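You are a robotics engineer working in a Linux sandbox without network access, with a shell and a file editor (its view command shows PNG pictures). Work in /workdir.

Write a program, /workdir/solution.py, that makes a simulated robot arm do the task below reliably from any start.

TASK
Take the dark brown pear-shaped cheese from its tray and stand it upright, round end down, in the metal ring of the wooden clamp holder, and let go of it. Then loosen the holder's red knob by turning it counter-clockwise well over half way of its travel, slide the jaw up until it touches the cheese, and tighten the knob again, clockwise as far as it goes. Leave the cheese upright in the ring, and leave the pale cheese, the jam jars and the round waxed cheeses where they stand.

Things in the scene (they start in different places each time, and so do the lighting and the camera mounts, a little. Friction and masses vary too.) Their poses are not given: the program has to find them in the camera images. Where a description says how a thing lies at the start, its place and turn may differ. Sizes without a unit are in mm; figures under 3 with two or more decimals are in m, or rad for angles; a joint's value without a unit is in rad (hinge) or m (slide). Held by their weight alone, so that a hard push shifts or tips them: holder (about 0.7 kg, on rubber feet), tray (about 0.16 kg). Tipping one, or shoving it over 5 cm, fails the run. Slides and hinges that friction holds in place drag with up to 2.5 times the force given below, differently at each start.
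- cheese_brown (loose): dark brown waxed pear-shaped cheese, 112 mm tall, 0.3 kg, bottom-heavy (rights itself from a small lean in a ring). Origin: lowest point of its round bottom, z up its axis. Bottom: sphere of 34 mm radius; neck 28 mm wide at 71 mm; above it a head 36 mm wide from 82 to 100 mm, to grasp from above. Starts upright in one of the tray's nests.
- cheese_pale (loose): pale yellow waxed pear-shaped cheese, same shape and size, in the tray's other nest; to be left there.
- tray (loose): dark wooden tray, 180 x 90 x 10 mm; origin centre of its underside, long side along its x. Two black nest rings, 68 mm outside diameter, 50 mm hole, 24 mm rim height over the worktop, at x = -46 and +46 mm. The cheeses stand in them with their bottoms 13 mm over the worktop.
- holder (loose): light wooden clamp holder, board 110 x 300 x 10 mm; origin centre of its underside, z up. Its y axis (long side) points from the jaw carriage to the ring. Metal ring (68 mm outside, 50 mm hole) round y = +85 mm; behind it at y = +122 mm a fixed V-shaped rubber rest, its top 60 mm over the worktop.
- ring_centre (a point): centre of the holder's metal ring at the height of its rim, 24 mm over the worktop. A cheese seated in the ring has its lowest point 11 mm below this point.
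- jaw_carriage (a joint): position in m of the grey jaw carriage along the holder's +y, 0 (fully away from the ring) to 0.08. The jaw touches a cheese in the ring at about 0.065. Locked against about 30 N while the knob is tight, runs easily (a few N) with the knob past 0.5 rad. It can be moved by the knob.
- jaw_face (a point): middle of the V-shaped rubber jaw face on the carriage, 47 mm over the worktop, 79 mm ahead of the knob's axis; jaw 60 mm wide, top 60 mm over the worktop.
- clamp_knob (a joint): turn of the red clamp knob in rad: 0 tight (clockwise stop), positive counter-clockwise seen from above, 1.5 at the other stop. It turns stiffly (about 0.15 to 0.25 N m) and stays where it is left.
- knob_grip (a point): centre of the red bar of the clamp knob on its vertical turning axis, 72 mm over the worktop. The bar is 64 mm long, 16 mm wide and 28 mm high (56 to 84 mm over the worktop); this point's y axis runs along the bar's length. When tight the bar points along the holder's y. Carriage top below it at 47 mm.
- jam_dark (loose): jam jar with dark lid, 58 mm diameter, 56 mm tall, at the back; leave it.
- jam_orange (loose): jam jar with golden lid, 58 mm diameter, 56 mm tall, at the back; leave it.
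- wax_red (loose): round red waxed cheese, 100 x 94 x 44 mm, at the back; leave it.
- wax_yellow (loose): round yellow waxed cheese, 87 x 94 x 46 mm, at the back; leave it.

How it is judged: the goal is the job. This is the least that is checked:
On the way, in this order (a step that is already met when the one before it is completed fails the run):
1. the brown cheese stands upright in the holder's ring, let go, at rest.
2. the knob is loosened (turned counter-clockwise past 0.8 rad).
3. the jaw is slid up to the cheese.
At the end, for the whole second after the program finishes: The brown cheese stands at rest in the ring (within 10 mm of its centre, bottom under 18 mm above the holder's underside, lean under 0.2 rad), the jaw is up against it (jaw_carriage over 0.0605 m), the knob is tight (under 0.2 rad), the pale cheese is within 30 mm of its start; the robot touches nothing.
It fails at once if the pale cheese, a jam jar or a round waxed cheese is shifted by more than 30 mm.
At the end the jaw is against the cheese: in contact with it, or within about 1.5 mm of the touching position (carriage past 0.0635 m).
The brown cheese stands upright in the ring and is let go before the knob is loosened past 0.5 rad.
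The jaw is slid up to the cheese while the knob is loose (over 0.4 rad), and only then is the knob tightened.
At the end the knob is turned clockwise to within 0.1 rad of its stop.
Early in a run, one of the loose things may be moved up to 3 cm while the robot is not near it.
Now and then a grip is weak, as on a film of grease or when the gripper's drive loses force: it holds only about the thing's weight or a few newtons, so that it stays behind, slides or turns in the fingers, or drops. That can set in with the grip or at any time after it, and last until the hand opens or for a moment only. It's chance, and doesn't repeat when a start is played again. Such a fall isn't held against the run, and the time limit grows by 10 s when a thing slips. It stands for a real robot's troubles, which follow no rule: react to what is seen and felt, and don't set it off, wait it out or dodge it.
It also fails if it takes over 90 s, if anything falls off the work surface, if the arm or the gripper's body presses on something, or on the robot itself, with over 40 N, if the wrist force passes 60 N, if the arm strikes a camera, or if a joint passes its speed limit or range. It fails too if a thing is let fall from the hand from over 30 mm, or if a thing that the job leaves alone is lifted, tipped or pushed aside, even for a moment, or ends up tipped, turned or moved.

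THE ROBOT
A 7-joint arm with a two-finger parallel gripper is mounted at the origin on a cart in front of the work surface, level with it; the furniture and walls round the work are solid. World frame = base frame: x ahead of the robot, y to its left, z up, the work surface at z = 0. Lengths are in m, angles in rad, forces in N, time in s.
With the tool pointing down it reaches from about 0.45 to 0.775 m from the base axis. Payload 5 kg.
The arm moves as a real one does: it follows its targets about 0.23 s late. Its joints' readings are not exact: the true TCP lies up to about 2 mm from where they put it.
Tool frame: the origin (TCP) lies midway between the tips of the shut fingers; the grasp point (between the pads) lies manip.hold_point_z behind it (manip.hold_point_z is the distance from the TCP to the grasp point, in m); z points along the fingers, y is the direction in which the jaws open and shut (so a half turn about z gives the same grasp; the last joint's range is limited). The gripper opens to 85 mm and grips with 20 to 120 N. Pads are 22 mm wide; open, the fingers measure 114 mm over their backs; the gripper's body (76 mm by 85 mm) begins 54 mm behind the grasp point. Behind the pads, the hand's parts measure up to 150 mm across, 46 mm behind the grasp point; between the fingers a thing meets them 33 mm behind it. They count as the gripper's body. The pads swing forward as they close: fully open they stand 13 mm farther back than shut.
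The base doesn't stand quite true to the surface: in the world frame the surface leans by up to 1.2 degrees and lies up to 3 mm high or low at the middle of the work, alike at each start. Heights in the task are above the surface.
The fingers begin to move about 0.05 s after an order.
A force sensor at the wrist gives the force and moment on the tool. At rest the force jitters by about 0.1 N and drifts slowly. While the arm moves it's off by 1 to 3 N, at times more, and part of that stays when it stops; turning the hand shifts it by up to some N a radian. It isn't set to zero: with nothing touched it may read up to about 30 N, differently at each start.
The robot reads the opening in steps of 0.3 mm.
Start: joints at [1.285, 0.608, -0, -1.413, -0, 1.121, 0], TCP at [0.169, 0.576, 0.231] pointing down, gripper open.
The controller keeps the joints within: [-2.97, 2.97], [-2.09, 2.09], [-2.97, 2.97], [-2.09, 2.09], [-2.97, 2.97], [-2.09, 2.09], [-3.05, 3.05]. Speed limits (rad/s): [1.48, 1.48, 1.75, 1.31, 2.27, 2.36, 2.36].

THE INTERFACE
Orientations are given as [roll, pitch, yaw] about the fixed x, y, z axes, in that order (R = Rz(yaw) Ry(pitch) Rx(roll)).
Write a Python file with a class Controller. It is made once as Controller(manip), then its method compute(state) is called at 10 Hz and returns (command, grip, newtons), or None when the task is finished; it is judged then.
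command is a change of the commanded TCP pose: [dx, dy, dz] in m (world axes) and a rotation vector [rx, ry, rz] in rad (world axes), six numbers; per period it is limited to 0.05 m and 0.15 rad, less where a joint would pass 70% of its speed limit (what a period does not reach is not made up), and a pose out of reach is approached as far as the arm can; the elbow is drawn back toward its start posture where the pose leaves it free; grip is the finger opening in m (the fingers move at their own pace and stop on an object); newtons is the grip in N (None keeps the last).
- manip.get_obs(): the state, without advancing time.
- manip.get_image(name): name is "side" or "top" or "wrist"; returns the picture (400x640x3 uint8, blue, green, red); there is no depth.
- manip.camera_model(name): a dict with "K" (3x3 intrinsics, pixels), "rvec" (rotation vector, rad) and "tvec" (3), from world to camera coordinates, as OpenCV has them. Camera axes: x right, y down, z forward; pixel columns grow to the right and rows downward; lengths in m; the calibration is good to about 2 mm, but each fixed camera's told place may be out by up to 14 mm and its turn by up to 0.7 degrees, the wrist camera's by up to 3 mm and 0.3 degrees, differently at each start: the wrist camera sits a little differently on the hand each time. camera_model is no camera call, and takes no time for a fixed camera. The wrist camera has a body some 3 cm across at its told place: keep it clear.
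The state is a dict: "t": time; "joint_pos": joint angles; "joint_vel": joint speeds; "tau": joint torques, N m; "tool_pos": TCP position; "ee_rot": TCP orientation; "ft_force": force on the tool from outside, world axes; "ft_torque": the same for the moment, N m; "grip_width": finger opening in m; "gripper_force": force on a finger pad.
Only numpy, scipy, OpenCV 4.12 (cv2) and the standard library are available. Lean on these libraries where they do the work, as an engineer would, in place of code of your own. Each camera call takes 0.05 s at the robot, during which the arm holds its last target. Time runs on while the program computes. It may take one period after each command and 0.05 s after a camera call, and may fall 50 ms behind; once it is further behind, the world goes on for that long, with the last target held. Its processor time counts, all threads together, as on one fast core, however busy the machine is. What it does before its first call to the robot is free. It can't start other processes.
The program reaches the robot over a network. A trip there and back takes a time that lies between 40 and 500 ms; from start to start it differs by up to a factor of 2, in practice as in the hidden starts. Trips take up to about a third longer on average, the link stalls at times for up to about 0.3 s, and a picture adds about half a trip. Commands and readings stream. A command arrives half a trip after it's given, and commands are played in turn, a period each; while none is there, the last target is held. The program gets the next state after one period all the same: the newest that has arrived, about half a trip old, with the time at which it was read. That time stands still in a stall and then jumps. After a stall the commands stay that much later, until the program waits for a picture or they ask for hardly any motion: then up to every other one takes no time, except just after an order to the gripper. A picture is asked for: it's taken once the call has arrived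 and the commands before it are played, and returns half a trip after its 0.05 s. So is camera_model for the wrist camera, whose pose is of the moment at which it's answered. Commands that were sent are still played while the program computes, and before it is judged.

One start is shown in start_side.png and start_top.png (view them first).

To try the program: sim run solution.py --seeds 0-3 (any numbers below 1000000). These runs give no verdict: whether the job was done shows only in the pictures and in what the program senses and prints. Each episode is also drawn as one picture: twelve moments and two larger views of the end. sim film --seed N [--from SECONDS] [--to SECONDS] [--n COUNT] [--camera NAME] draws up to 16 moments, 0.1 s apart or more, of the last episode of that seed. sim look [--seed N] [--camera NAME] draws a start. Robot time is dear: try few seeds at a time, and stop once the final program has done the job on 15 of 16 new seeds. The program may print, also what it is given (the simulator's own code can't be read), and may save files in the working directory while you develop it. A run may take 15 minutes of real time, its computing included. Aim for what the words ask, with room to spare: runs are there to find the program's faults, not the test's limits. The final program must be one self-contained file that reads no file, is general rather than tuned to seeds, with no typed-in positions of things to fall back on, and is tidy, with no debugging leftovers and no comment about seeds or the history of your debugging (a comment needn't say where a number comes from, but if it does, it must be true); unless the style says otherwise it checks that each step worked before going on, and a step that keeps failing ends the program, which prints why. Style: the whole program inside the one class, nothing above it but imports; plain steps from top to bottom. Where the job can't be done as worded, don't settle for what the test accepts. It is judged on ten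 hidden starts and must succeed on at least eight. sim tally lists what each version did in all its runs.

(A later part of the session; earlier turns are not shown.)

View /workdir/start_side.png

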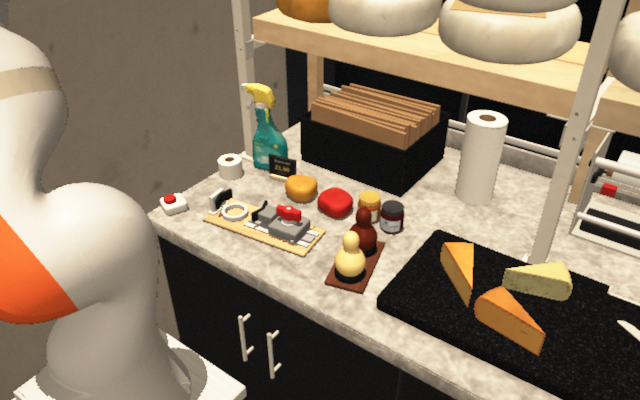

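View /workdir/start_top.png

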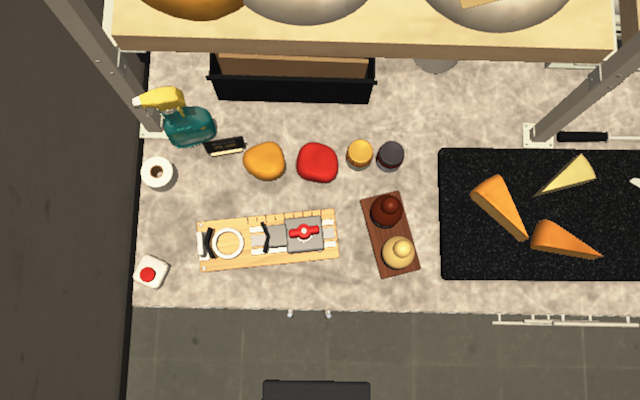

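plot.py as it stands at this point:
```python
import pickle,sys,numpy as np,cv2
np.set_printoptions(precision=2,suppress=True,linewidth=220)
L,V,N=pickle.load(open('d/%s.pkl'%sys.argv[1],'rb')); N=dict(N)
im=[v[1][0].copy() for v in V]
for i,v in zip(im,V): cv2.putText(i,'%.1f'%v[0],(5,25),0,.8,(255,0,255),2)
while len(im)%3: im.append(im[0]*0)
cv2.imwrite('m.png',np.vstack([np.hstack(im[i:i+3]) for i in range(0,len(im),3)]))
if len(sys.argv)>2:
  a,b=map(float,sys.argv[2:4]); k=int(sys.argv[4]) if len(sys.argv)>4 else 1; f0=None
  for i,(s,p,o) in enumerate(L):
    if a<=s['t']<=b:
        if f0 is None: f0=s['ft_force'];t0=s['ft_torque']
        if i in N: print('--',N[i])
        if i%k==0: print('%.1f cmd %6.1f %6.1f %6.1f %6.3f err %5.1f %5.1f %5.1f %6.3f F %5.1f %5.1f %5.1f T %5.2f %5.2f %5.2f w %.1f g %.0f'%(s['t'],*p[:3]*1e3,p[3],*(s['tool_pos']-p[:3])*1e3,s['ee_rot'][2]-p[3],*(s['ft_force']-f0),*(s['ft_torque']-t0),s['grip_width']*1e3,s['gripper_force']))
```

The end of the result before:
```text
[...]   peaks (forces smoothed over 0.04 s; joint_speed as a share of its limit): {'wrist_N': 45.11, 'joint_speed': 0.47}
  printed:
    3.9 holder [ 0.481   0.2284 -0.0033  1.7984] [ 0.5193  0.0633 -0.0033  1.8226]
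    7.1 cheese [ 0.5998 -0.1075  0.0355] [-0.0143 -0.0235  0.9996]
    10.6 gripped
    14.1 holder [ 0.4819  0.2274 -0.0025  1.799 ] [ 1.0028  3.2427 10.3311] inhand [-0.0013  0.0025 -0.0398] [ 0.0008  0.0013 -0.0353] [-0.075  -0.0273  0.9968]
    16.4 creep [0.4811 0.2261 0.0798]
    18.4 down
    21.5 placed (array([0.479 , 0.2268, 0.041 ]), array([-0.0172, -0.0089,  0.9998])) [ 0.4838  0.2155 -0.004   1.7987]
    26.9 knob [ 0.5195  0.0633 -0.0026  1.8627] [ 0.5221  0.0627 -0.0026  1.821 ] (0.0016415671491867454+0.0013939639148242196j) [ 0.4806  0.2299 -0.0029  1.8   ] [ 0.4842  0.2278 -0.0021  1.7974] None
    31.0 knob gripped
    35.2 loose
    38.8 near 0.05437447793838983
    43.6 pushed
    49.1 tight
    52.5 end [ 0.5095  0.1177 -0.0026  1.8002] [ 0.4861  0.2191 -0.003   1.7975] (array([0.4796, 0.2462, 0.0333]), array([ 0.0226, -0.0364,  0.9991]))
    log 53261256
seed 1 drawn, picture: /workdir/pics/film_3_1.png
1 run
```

```bash
cd /workdir; python3 plot.py 53261256 8.5 20 2;  python3 plot.py 53261256 29 51 2
```

View /workdir/m.png

View /workdir/pics/film_3_1.png

```text
8.6 cmd  599.1 -108.8   70.8  0.000 err   0.1  -0.0  15.5  0.000 F  -0.2   0.8  -0.6 T -0.00 -0.00  0.00 w 85.1 g 0
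8.8 cmd  599.1 -108.8   70.8  0.000 err  -0.0   0.0   3.7  0.000 F   0.1   0.0  -0.3 T  0.00  0.00 -0.00 w 85.1 g 0
9.0 cmd  599.1 -108.8   70.8  0.000 err  -0.0   0.0   0.7 -0.000 F  -0.4   0.1  -0.0 T  0.00  0.00 -0.00 w 85.1 g 0
9.2 cmd  599.1 -108.8   70.8  0.000 err  -0.0  -0.0   0.1 -0.000 F  -0.2   0.0   0.3 T -0.00 -0.00 -0.00 w 85.1 g 0
9.4 cmd  599.1 -108.8   70.8  0.000 err  -0.0   0.0   0.0 -0.000 F  -0.2   0.2   0.5 T -0.00  0.00  0.00 w 72.9 g 0
9.6 cmd  599.1 -108.8   70.8  0.000 err   0.0   0.0   0.0  0.000 F  -0.2   0.1   0.3 T -0.00 -0.00  0.00 w 43.4 g 0
9.8 cmd  599.1 -108.8   70.8  0.000 err   0.2  -0.1   0.2 -0.000 F  -0.9  -0.7   7.4 T -0.14  0.15 -0.00 w 35.4 g 32
10.0 cmd  599.1 -108.8   70.8  0.000 err   0.6  -0.2   0.7 -0.000 F  -0.9  -0.2  18.1 T -0.14  0.03  0.00 w 35.4 g 16
10.2 cmd  599.1 -108.8   70.8  0.000 err   0.6  -0.2   0.7 -0.000 F  -0.9  -0.1  18.3 T -0.13  0.03  0.00 w 35.4 g 16
10.4 cmd  599.1 -108.8   70.8  0.000 err   0.6  -0.2   0.7 -0.000 F  -0.9  -0.1  18.2 T -0.14  0.03 -0.00 w 35.4 g 16
-- gripped
10.6 cmd  599.1 -108.8   74.1  0.000 err   0.6  -0.2  -2.6 -0.000 F  -0.9  -0.2  18.2 T -0.15  0.04 -0.00 w 35.4 g 16
10.8 cmd  599.1 -108.8   97.1  0.000 err   0.6  -0.2 -25.6 -0.000 F  -1.0  -0.3  18.2 T -0.15  0.03  0.00 w 35.4 g 16
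11.0 cmd  599.1 -108.8  129.6  0.000 err   0.1  -0.0 -55.6 -0.000 F  -0.5  -0.0  -3.9 T  0.01 -0.00 -0.00 w 34.6 g 40
11.2 cmd  599.1 -108.8  152.6  0.000 err  -0.1   0.0 -62.0  0.000 F  -0.3   0.1  -2.7 T  0.01  0.02 -0.00 w 34.6 g 40
11.4 cmd  597.8 -105.9  155.8  0.000 err   1.4  -2.9 -37.0  0.000 F   0.4   0.3  -3.7 T  0.01  0.02  0.01 w 34.6 g 40
11.6 cmd  588.0  -83.5  155.8  0.000 err  11.3 -25.3 -12.4  0.000 F  -0.8   0.1  -1.8 T  0.01  0.02  0.01 w 34.6 g 40
11.8 cmd  569.6  -41.8  155.8  0.000 err  28.2 -64.3  -2.5 -0.000 F   0.1  -0.5  -2.2 T -0.05  0.00  0.00 w 34.6 g 40
12.0 cmd  545.3   13.7  155.8  0.000 err  45.3 -102.9  -0.5 -0.000 F   1.6  -2.1  -2.6 T -0.07 -0.02 -0.00 w 34.6 g 40
12.2 cmd  518.2   75.4  155.8  0.000 err  57.5 -129.2  -0.1 -0.000 F   0.5  -0.5  -1.4 T -0.05 -0.02  0.00 w 34.6 g 40
12.4 cmd  492.0  135.0  155.8  0.000 err  62.1 -138.1  -0.0 -0.000 F  -0.3  -0.9  -1.3 T -0.03 -0.00  0.00 w 34.6 g 40
12.6 cmd  470.3  184.4  155.8  0.000 err  58.4 -128.4  -0.0 -0.000 F  -0.0   0.3  -2.2 T  0.01  0.01  0.00 w 34.6 g 40
12.8 cmd  456.0  217.1  155.8  0.000 err  46.6 -101.6  -0.0 -0.000 F  -0.3   0.6  -2.5 T  0.04  0.03  0.00 w 34.6 g 40
13.0 cmd  451.0  228.4  155.8  0.000 err  28.3 -61.3  -0.1  0.000 F  -0.5  -0.3  -1.5 T  0.06  0.04 -0.01 w 34.6 g 40
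13.2 cmd  451.0  228.4  155.8  0.000 err  11.2 -23.9  -0.1  0.000 F  -0.0   1.4  -1.5 T  0.08  0.05  0.01 w 34.6 g 40
13.4 cmd  451.0  228.4  155.8  0.000 err   2.6  -5.6  -0.1  0.000 F  -0.6   0.6  -2.8 T  0.07  0.04 -0.01 w 34.6 g 40
13.6 cmd  451.0  228.4  155.8  0.000 err   0.4  -1.0  -0.1  0.000 F  -0.0   0.1  -2.5 T  0.02  0.03  0.00 w 34.6 g 40
-- holder
13.8 cmd  454.0  227.9  153.3  0.000 err  -3.0   0.4   2.4  0.000 F   0.0   0.1  -2.7 T  0.01  0.02  0.00 w 34.6 g 40
14.3 cmd  471.3  224.4  138.8  0.000 err -20.4   4.1  17.0  0.000 F  -0.1   0.1  -2.6 T  0.01  0.02  0.00 w 34.6 g 40
14.6 cmd  482.0  222.2  129.8  0.000 err -28.3   5.7  23.7  0.000 F  -1.1   0.6  -2.1 T  0.01  0.07  0.00 w 34.6 g 40
14.8 cmd  482.0  222.2  123.8  0.000 err -15.9   3.3  19.4  0.000 F   0.1   0.0  -2.8 T  0.00  0.02 -0.00 w 34.6 g 40
14.9 cmd  482.0  222.2  109.3  0.000 err  -4.3   0.9  23.8 -0.000 F  -0.0  -0.4  -3.1 T -0.00 -0.03 -0.00 w 34.6 g 40
15.2 cmd  482.0  222.2   94.8  0.000 err  -0.8   0.1  31.0 -0.000 F  -0.1  -0.4  -2.2 T -0.01  0.00 -0.00 w 34.6 g 40
15.3 cmd  482.0  222.2   88.8  0.000 err  -0.1   0.0  24.9  0.000 F   0.3  -0.3  -2.3 T  0.01  0.01 -0.00 w 34.6 g 40
15.6 cmd  481.7  223.5   86.7  0.000 err   0.3  -1.4  13.1 -0.000 F  -0.5   0.2  -2.7 T  0.01  0.02  0.00 w 34.6 g 40
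15.8 cmd  481.2  225.7   83.3  0.000 err   0.7  -3.5   8.0 -0.000 F  -0.3   0.5  -3.3 T  0.00  0.01 -0.00 w 34.6 g 40
15.9 cmd  481.1  226.1   82.8  0.000 err   0.6  -2.9   4.9 -0.000 F  -0.1  -0.1  -2.4 T  0.00  0.01 -0.00 w 34.6 g 40
16.1 cmd  481.1  226.1   82.8  0.000 err   0.2  -1.2   1.7  0.000 F  -0.2   0.1  -2.5 T  0.01  0.02 -0.00 w 34.6 g 40
-- creep
16.4 cmd  481.1  226.1   82.5  0.000 err  -0.0  -0.3   0.6  0.000 F  -0.3   0.0  -2.5 T  0.00  0.02 -0.00 w 34.6 g 40
16.6 cmd  481.1  226.1   81.9  0.000 err  -0.1  -0.1   0.9  0.000 F  -0.4   0.1  -2.4 T -0.02  0.01 -0.01 w 34.6 g 40
16.8 cmd  481.1  226.1   81.3  0.000 err  -0.1  -0.1   1.2 -0.000 F  -0.4  -0.1  -2.1 T -0.04  0.02 -0.00 w 34.6 g 40
16.9 cmd  481.1  226.1   80.7  0.000 err  -0.1  -0.0   1.3 -0.000 F  -0.4  -0.2  -2.1 T -0.03  0.02 -0.00 w 34.6 g 40
17.1 cmd  481.1  226.1   80.1  0.000 err  -0.1  -0.0   1.3 -0.000 F  -0.1   0.0  -2.4 T -0.03  0.02 -0.00 w 34.6 g 40
17.4 cmd  481.1  226.1   79.5  0.000 err  -0.1  -0.0   1.3 -0.000 F  -0.2  -0.1  -2.6 T -0.02  0.02  0.00 w 34.6 g 40
17.6 cmd  481.1  226.1   78.9  0.000 err  -0.1  -0.0   1.3 -0.000 F  -0.2   0.1  -2.4 T -0.01  0.03  0.00 w 34.6 g 40
17.8 cmd  481.1  226.1   78.3  0.000 err  -0.1  -0.1   1.3 -0.000 F  -0.9  -0.3  -0.7 T -0.09  0.19  0.00 w 34.6 g 40
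17.9 cmd  481.1  226.1   78.0  0.000 err  -0.2  -0.1   1.1 -0.000 F  -2.2  -0.9   1.6 T -0.27  0.46 -0.01 w 34.6 g 40
18.1 cmd  481.1  226.1   78.0  0.000 err  -0.3  -0.2   0.5 -0.000 F  -3.6  -1.9   4.7 T -0.50  0.78 -0.02 w 34.6 g 41
-- down
18.4 cmd  481.1  226.1   78.0  0.000 err  -0.3  -0.2   0.1 -0.000 F  -4.5  -2.7   7.6 T -0.65  0.98 -0.02 w 34.6 g 41
18.6 cmd  481.1  226.1   78.0  0.000 err  -0.3  -0.2   0.1 -0.000 F  -4.9  -2.8   8.0 T -0.68  1.03 -0.02 w 34.6 g 41
18.8 cmd  481.1  226.1   78.0  0.000 err  -0.0  -0.0   0.0 -0.000 F  -0.1  -0.0   0.4 T -0.00  0.00  0.00 w 62.5 g 0
18.9 cmd  481.1  226.1   78.0  0.000 err  -0.0  -0.0   0.0 -0.000 F  -0.0   0.1   0.2 T -0.00  0.00 -0.00 w 70.0 g 0
19.1 cmd  481.1  226.1   78.0  0.000 err  -0.0  -0.0   0.0  0.000 F  -0.1  -0.0   0.3 T -0.01 -0.01 -0.00 w 70.0 g 0
19.4 cmd  481.1  226.1   78.0  0.000 err   0.0  -0.0   0.0 -0.000 F  -0.1   0.1   0.2 T -0.01  0.00  0.00 w 70.0 g 0
19.6 cmd  481.1  226.1   78.0  0.000 err   0.0  -0.0   0.0  0.000 F  -0.1   0.1   0.3 T -0.01 -0.00  0.00 w 70.0 g 0
19.8 cmd  481.1  226.1   78.0  0.000 err  -0.0  -0.0   0.0  0.000 F  -0.2  -0.0   0.4 T -0.00 -0.00 -0.00 w 70.0 g 0
19.9 cmd  481.1  226.1   90.0  0.000 err  -0.0  -0.0 -12.0 -0.000 F  -0.2   0.1   0.4 T -0.00 -0.00  0.00 w 70.0 g 0
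29.2 cmd  520.4   61.3   55.5 -1.343 err  -0.0   0.0   0.0 -0.000 F  -0.1   0.1  -0.1 T -0.00 -0.00 -0.00 w 50.0 g 0
29.4 cmd  520.4   61.3   55.5 -1.343 err  -0.0  -0.0  -0.0 -0.000 F   0.0   0.2  -0.1 T -0.01 -0.01  0.00 w 50.0 g 0
29.6 cmd  520.4   61.3   55.5 -1.343 err  -0.0  -0.0   0.0 -0.000 F   0.1   0.1   0.0 T -0.00 -0.01  0.00 w 50.0 g 0
29.8 cmd  520.4   61.3   55.5 -1.343 err   0.0  -0.0   0.0 -0.000 F  -0.1   0.1  -0.1 T -0.00 -0.01  0.01 w 36.7 g 0
30.0 cmd  520.4   61.3   55.5 -1.343 err   0.4   0.1   0.5  0.000 F  -1.7  -0.1  21.5 T -0.09  0.52  0.27 w 14.9 g 77
30.2 cmd  520.4   61.3   55.5 -1.343 err   0.4   0.1   0.5  0.000 F  -1.6  -0.1  21.3 T -0.09  0.52  0.26 w 14.9 g 76
30.4 cmd  520.4   61.3   55.5 -1.343 err   0.4   0.1   0.5  0.000 F  -1.5  -0.2  21.4 T -0.09  0.52  0.25 w 14.9 g 76
30.6 cmd  520.4   61.3   55.5 -1.343 err   0.4   0.1   0.5  0.000 F  -1.5  -0.3  21.3 T -0.10  0.52  0.25 w 14.9 g 76
30.8 cmd  520.4   61.3   55.5 -1.343 err   0.4   0.0   0.5  0.000 F  -1.6  -0.2  21.3 T -0.11  0.52  0.24 w 14.9 g 76
-- knob gripped
31.0 cmd  520.4   61.3   55.5 -1.337 err   0.4   0.1   0.5 -0.005 F  -1.5  -0.3  21.3 T -0.12  0.53  0.24 w 14.9 g 76
31.2 cmd  520.4   61.3   55.5 -1.293 err   0.4   0.0   0.5 -0.049 F  -1.5  -0.2  21.4 T -0.12  0.52  0.24 w 14.9 g 76
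31.4 cmd  520.4   61.3   55.5 -1.208 err   0.4   0.0   0.5 -0.129 F  -1.5  -0.2  21.5 T -0.09  0.51 -0.09 w 14.9 g 76
31.6 cmd  520.4   61.3   55.5 -1.088 err   0.5   0.0   0.5 -0.216 F  -1.3  -0.3  20.5 T -0.10  0.43 -0.16 w 14.9 g 76
31.8 cmd  520.4   61.3   55.5 -0.941 err   0.5   0.0   0.5 -0.292 F  -0.9  -0.9  19.7 T -0.12  0.29 -0.18 w 14.9 g 76
32.0 cmd  520.4   61.3   55.5 -0.777 err   0.4   0.0   0.4 -0.348 F  -1.0  -0.8  18.0 T -0.15  0.15 -0.21 w 14.9 g 75
32.2 cmd  520.4   61.3   55.5 -0.608 err   0.5  -0.0   0.4 -0.381 F  -0.2  -1.8  15.7 T -0.15 -0.10 -0.24 w 14.9 g 75
32.4 cmd  520.4   61.3   55.5 -0.444 err   0.5  -0.0   0.4 -0.388 F   0.8  -1.1  13.1 T -0.12 -0.38 -0.28 w 14.9 g 75
32.6 cmd  520.4   61.3   55.5 -0.297 err   0.5  -0.0   0.3 -0.369 F   1.2  -2.7  12.2 T -0.06 -0.53 -0.32 w 14.9 g 75
32.8 cmd  520.4   61.3   55.5 -0.177 err   0.6  -0.0   0.3 -0.324 F   0.6  -2.5  12.6 T  0.02 -0.59 -0.35 w 14.9 g 75
33.0 cmd  520.4   61.3   55.5 -0.092 err   0.6  -0.0   0.4 -0.257 F   0.6  -2.9  12.8 T  0.13 -0.61 -0.38 w 14.9 g 75
33.2 cmd  520.4   61.3   55.5 -0.048 err   0.6   0.0   0.4 -0.173 F   1.0  -3.2  12.0 T  0.23 -0.60 -0.39 w 14.9 g 75
33.4 cmd  520.4   61.3   55.5 -0.043 err   0.6   0.0   0.4 -0.083 F   0.9  -3.7  11.4 T  0.32 -0.57 -0.41 w 14.9 g 75
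33.6 cmd  520.4   61.3   55.5 -0.043 err   0.6   0.1   0.4 -0.026 F   1.2  -3.2  11.6 T  0.43 -0.62 -0.41 w 14.9 g 75
33.8 cmd  520.4   61.3   55.5 -0.043 err   0.6   0.1   0.4 -0.005 F   1.6  -3.1  11.3 T  0.49 -0.62 -0.41 w 14.9 g 75
34.0 cmd  520.4   61.3   55.5 -0.043 err   0.6   0.1   0.4 -0.001 F   1.6  -3.2  11.3 T  0.52 -0.61 -0.42 w 14.9 g 75
34.2 cmd  520.4   61.3   55.5 -0.043 err   0.6   0.1   0.4 -0.000 F   1.5  -3.0  11.3 T  0.57 -0.61 -0.41 w 14.9 g 75
34.4 cmd  520.4   61.3   55.5 -0.043 err   0.6   0.1   0.4 -0.000 F   1.5  -2.9  11.3 T  0.60 -0.60 -0.41 w 14.9 g 75
34.6 cmd  520.4   61.3   55.5 -0.043 err   0.6   0.1   0.4 -0.000 F   1.5  -2.6  11.3 T  0.64 -0.60 -0.41 w 14.9 g 75
34.8 cmd  520.4   61.3   55.5 -0.043 err   0.6   0.1   0.4 -0.000 F   1.6  -2.4  11.1 T  0.66 -0.59 -0.41 w 14.9 g 75
-- loose
35.0 cmd  520.4   61.7   55.5 -0.043 err   0.7  -0.2   0.4 -0.000 F   1.5  -2.4  11.2 T  0.70 -0.59 -0.41 w 14.9 g 75
35.5 cmd  519.8   64.2   55.5 -0.043 err   1.3  -2.8   0.4 -0.000 F   1.4  -2.1  10.9 T  0.74 -0.59 -0.41 w 14.9 g 75
35.6 cmd  518.6   69.1   55.5 -0.043 err   2.4  -7.5   0.4 -0.000 F   1.9  -4.6  10.8 T  0.27 -0.70 -0.39 w 14.9 g 75
35.9 cmd  517.1   75.7   55.5 -0.043 err   3.5 -12.2   0.4 -0.000 F   2.0  -4.3  11.4 T  0.24 -0.69 -0.38 w 14.9 g 75
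36.0 cmd  515.3   83.4   55.5 -0.043 err   4.3 -15.8   0.4 -0.000 F   1.8  -4.7  12.5 T  0.20 -0.66 -0.40 w 14.9 g 75
36.2 cmd  513.5   91.3   55.5 -0.043 err   4.8 -17.7   0.4 -0.000 F   1.1  -4.7  14.2 T  0.16 -0.59 -0.40 w 14.9 g 76
36.5 cmd  511.8   98.6   55.5 -0.043 err   4.8 -17.7   0.5 -0.000 F   1.0  -5.3  16.6 T  0.11 -0.51 -0.41 w 14.9 g 76
36.6 cmd  510.5  104.4   55.5 -0.043 err   4.4 -15.8   0.5 -0.000 F   0.7  -5.0  18.5 T  0.08 -0.44 -0.40 w 14.9 g 77
36.9 cmd  509.6  108.1   55.5 -0.043 err   3.6 -12.2   0.6 -0.000 F   0.5  -5.0  19.9 T  0.06 -0.38 -0.41 w 14.9 g 77
37.0 cmd  509.3  109.4   55.5 -0.043 err   2.5  -7.2   0.6 -0.000 F  -0.1  -5.2  21.9 T  0.06 -0.34 -0.41 w 14.9 g 77
37.2 cmd  509.3  109.4   55.5 -0.043 err   1.5  -2.8   0.6 -0.000 F   0.1  -4.7  23.0 T  0.08 -0.30 -0.40 w 14.9 g 78
37.5 cmd  509.3  109.4   55.5 -0.043 err   1.0  -0.6   0.7 -0.000 F   0.3  -4.7  23.5 T  0.11 -0.28 -0.38 w 14.9 g 78
37.6 cmd  509.3  109.4   55.5 -0.043 err   0.8  -0.1   0.7 -0.000 F   0.3  -4.8  23.5 T  0.11 -0.28 -0.37 w 14.9 g 78
37.9 cmd  509.3  109.4   55.5 -0.043 err   0.8   0.0   0.7 -0.000 F   0.2  -4.8  23.5 T  0.12 -0.27 -0.37 w 14.9 g 78
38.0 cmd  509.3  109.4   55.5 -0.043 err   0.8   0.0   0.7 -0.000 F   0.4  -4.7  23.5 T  0.12 -0.28 -0.37 w 14.9 g 78
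38.2 cmd  509.3  109.4   55.5 -0.043 err   0.8   0.0   0.7 -0.000 F   0.3  -4.8  23.4 T  0.12 -0.28 -0.37 w 14.9 g 78
38.5 cmd  509.3  109.4   55.5 -0.043 err   0.8   0.0   0.7 -0.000 F   0.2  -4.7  23.4 T  0.14 -0.28 -0.37 w 14.9 g 78
38.6 cmd  509.3  109.4   55.5 -0.043 err   0.8   0.0   0.7 -0.000 F   0.2  -4.6  23.4 T  0.15 -0.28 -0.37 w 14.9 g 78
-- near
38.9 cmd  509.2  110.0   55.5 -0.043 err   1.0  -0.5   0.7 -0.000 F   0.4  -4.7  23.4 T  0.16 -0.28 -0.37 w 14.9 g 78
39.0 cmd  509.0  110.6   55.5 -0.043 err   1.1  -1.1   0.7 -0.000 F   0.2  -4.8  23.2 T  0.12 -0.29 -0.37 w 14.9 g 78
39.2 cmd  508.9  111.2   55.5 -0.043 err   1.1  -1.3   0.7 -0.000 F   0.3  -4.7  23.5 T  0.12 -0.28 -0.37 w 14.9 g 78
39.5 cmd  508.8  111.8   55.5 -0.043 err   1.1  -1.3   0.7 -0.000 F   0.0  -4.6  23.5 T  0.12 -0.28 -0.37 w 14.9 g 78
39.6 cmd  508.6  112.4   55.5 -0.043 err   1.1  -1.3   0.7 -0.000 F   0.4  -4.8  23.7 T  0.12 -0.28 -0.37 w 14.9 g 78
39.9 cmd  508.5  113.0   55.5 -0.043 err   1.1  -1.3   0.7 -0.000 F   0.0  -4.7  23.8 T  0.12 -0.28 -0.37 w 14.9 g 78
40.0 cmd  508.3  113.5   55.5 -0.043 err   1.1  -1.3   0.7 -0.000 F   0.0  -4.9  24.1 T  0.11 -0.27 -0.37 w 14.9 g 78
40.2 cmd  508.2  114.1   55.5 -0.043 err   1.2  -1.3   0.7 -0.000 F   0.1  -4.6  24.5 T  0.11 -0.26 -0.37 w 14.9 g 78
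40.5 cmd  508.1  114.7   55.5 -0.043 err   1.2  -1.4   0.7 -0.000 F   0.1  -6.0  24.3 T -0.16 -0.32 -0.37 w 14.9 g 78
40.6 cmd  507.9  115.3   55.5 -0.043 err   1.2  -1.6   0.7 -0.001 F   0.8  -9.0  24.5 T -0.77 -0.46 -0.35 w 14.9 g 78
40.9 cmd  507.8  115.9   55.5 -0.043 err   1.3  -1.8   0.7 -0.001 F   1.4 -11.7  24.8 T -1.34 -0.58 -0.35 w 14.9 g 78
41.0 cmd  507.7  116.5   55.5 -0.043 err   1.3  -1.9   0.7 -0.001 F   1.8 -12.5  25.0 T -1.53 -0.63 -0.34 w 14.9 g 78
41.2 cmd  507.5  117.0   55.5 -0.043 err   1.3  -1.9   0.7 -0.001 F   2.3 -14.3  25.2 T -1.91 -0.71 -0.35 w 14.9 g 78
41.5 cmd  507.4  117.6   55.5 -0.043 err   1.4  -2.3   0.7 -0.001 F   3.2 -18.9  25.5 T -2.85 -0.92 -0.34 w 14.9 g 78
41.6 cmd  507.3  118.2   55.5 -0.043 err   1.4  -2.4   0.7 -0.001 F   3.4 -19.2  25.1 T -2.93 -0.99 -0.31 w 14.9 g 78
41.9 cmd  507.3  118.2   55.5 -0.043 err   1.3  -1.8   0.7 -0.001 F   3.6 -19.2  25.2 T -2.93 -1.04 -0.30 w 14.9 g 78
42.0 cmd  507.3  118.2   55.5 -0.043 err   1.2  -1.2   0.7 -0.001 F   4.0 -19.6  25.3 T -3.07 -1.09 -0.30 w 14.9 g 78
42.2 cmd  507.3  118.2   55.5 -0.043 err   1.2  -1.1   0.7 -0.001 F   4.0 -19.7  25.2 T -3.05 -1.09 -0.29 w 14.9 g 78
42.5 cmd  507.3  118.2   55.5 -0.043 err   1.2  -1.0   0.7 -0.001 F   3.9 -19.9  25.4 T -3.08 -1.10 -0.28 w 14.9 g 78
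42.6 cmd  507.3  118.2   55.5 -0.043 err   1.2  -1.0   0.7 -0.001 F   4.0 -19.8  25.2 T -3.05 -1.08 -0.28 w 14.9 g 78
42.9 cmd  507.3  118.2   55.5 -0.043 err   1.2  -1.0   0.7 -0.001 F   4.0 -19.9  25.3 T -3.05 -1.08 -0.29 w 14.9 g 78
43.0 cmd  507.3  118.2   55.5 -0.043 err   1.2  -1.0   0.7 -0.001 F   4.0 -19.8  25.2 T -3.05 -1.08 -0.29 w 14.9 g 78
43.2 cmd  507.3  118.2   55.5 -0.043 err   1.2  -1.0   0.7 -0.001 F   3.9 -19.6  25.3 T -3.05 -1.08 -0.29 w 14.9 g 78
-- pushed
43.7 cmd  507.3  118.2   55.5 -0.065 err   1.2  -1.0   0.7  0.021 F   4.0 -19.8  25.2 T -3.04 -1.08 -0.28 w 14.9 g 78
43.9 cmd  507.3  118.2   55.5 -0.131 err   1.2  -1.0   0.7  0.087 F   3.9 -19.8  25.4 T -3.04 -1.08 -0.24 w 14.9 g 78
44.1 cmd  507.3  118.2   55.5 -0.236 err   1.1  -1.0   0.7  0.175 F   4.0 -19.6  25.3 T -3.03 -1.06 -0.13 w 14.9 g 78
44.3 cmd  507.3  118.2   55.5 -0.372 err   1.1  -1.0   0.7  0.258 F   3.7 -19.3  25.2 T -3.07 -1.04 -0.12 w 14.9 g 78
44.5 cmd  507.3  118.2   55.5 -0.529 err   1.1  -1.0   0.7  0.323 F   3.4 -19.1  25.9 T -3.13 -0.98 -0.11 w 14.9 g 79
44.7 cmd  507.3  118.2   55.5 -0.694 err   1.1  -1.0   0.7  0.364 F   3.0 -18.7  25.6 T -3.19 -0.96 -0.09 w 14.9 g 79
44.9 cmd  507.3  118.2   55.5 -0.857 err   1.1  -1.0   0.7  0.379 F   3.0 -18.6  25.8 T -3.26 -0.91 -0.06 w 14.9 g 79
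45.1 cmd  507.3  118.2   55.5 -1.004 err   1.1  -1.0   0.7  0.365 F   2.6 -17.5  26.6 T -3.33 -0.81 -0.03 w 14.9 g 79
45.3 cmd  507.3  118.2   55.5 -1.126 err   1.0  -1.0   0.7  0.324 F   2.0 -17.5  28.2 T -3.41 -0.59  0.03 w 14.9 g 79
45.5 cmd  507.3  118.2   55.5 -1.212 err   1.0  -1.0   0.8  0.259 F   0.9 -17.6  31.9 T -3.50 -0.28  0.11 w 14.9 g 80
45.7 cmd  507.3  118.2   55.5 -1.257 err   1.0  -1.0   0.8  0.175 F   0.2 -17.8  33.7 T -3.57 -0.02  0.18 w 14.9 g 80
45.9 cmd  507.3  118.2   55.5 -1.271 err   1.0  -1.0   0.9  0.091 F  -0.1 -17.1  36.0 T -3.61  0.19  0.23 w 14.9 g 81
46.1 cmd  507.3  118.2   55.5 -1.287 err   1.0  -1.0   0.9  0.049 F  -0.1 -17.0  36.7 T -3.69  0.23  0.26 w 14.9 g 81
46.3 cmd  507.3  118.2   55.5 -1.303 err   1.0  -1.0   0.9  0.039 F  -0.6 -17.1  37.4 T -3.69  0.26  0.28 w 14.9 g 81
46.5 cmd  507.3  118.2   55.5 -1.319 err   1.0  -1.0   0.9  0.037 F  -0.6 -17.3  38.2 T -3.72  0.30  0.29 w 14.9 g 81
46.7 cmd  507.3  118.2   55.5 -1.335 err   1.0  -1.0   0.9  0.037 F  -0.3 -17.8  38.2 T -3.76  0.32  0.30 w 14.9 g 81
46.9 cmd  507.3  118.2   55.5 -1.351 err   1.0  -1.0   0.9  0.037 F  -0.6 -17.4  38.8 T -3.78  0.35  0.31 w 14.9 g 81
47.1 cmd  507.3  118.2   55.5 -1.367 err   1.0  -1.1   0.9  0.037 F  -0.5 -17.6  38.9 T -3.82  0.38  0.32 w 14.9 g 82
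47.3 cmd  507.3  118.2   55.5 -1.383 err   1.0  -1.1   0.9  0.037 F  -0.7 -17.8  39.6 T -3.85  0.40  0.32 w 14.9 g 82
47.5 cmd  507.3  118.2   55.5 -1.391 err   1.0  -1.1   0.9  0.029 F  -0.4 -18.0  39.8 T -3.88  0.40  0.56 w 14.9 g 83
47.7 cmd  507.3  118.2   55.5 -1.391 err   1.0  -1.1   0.9  0.013 F  -0.7 -18.5  40.2 T -3.98  0.38  1.23 w 14.9 g 88
47.9 cmd  507.3  118.2   55.5 -1.391 err   1.0  -1.1   0.9  0.003 F  -0.5 -18.9  40.5 T -4.07  0.37  1.60 w 14.9 g 93
48.1 cmd  507.3  118.2   55.5 -1.391 err   1.0  -1.1   0.9  0.001 F  -0.5 -19.1  40.6 T -4.10  0.36  1.68 w 14.9 g 95
48.3 cmd  507.3  118.2   55.5 -1.391 err   1.0  -1.1   0.9  0.000 F  -0.3 -19.2  40.7 T -4.13  0.35  1.70 w 14.9 g 95
48.5 cmd  507.3  118.2   55.5 -1.391 err   1.0  -1.1   0.9  0.000 F  -0.2 -19.3  40.7 T -4.15  0.34  1.69 w 14.9 g 95
48.7 cmd  507.3  118.2   55.5 -1.391 err   1.0  -1.1   0.9  0.000 F  -0.3 -19.2  40.7 T -4.17  0.33  1.69 w 14.9 g 95
48.9 cmd  507.3  118.2   55.5 -1.391 err   1.0  -1.1   0.9  0.000 F  -0.4 -19.3  40.7 T -4.20  0.33  1.69 w 14.9 g 95
-- tight
49.1 cmd  507.3  118.2   55.5 -1.391 err   1.0  -1.1   0.9  0.000 F  -0.3 -19.5  40.8 T -4.22  0.31  1.69 w 14.9 g 95
49.3 cmd  507.3  118.2   55.5 -1.391 err   1.0  -1.1   0.9  0.000 F  -0.2 -19.5  40.8 T -4.23  0.31  1.69 w 14.9 g 95
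49.5 cmd  507.3  118.2   55.5 -1.391 err   0.0  -0.0   0.0 -0.000 F   0.1  -0.0   0.1 T -0.00 -0.01  0.02 w 43.1 g 0
49.7 cmd  507.3  118.2   55.5 -1.391 err  -0.0   0.0   0.0  0.000 F   0.1   0.1  -0.0 T -0.01 -0.01  0.02 w 50.0 g 0
49.9 cmd  507.3  118.2   55.5 -1.391 err  -0.0  -0.0  -0.0  0.000 F   0.0  -0.1   0.2 T -0.01 -0.01  0.01 w 50.0 g 0
50.1 cmd  507.3  118.2   55.5 -1.391 err  -0.0  -0.0  -0.0  0.000 F   0.1   0.1   0.1 T -0.00 -0.01  0.02 w 50.0 g 0
50.3 cmd  507.3  118.2   55.5 -1.391 err  -0.0   0.0   0.0  0.000 F   0.0  -0.0   0.1 T -0.01 -0.01  0.02 w 50.0 g 0
50.5 cmd  507.3  118.2   55.5 -1.391 err  -0.0  -0.0  -0.0  0.000 F   0.1   0.0   0.2 T -0.01 -0.02  0.01 w 50.0 g 0
50.7 cmd  507.3  118.2   67.7 -1.385 err  -0.0  -0.0 -12.2 -0.006 F  -0.0  -0.1   0.3 T -0.01 -0.01  0.02 w 50.0 g 0
50.9 cmd  507.3  118.2   98.7 -1.371 err  -0.0  -0.0 -42.7 -0.020 F   0.4   0.1   0.0 T -0.01 -0.01  0.01 w 50.0 g 0
```

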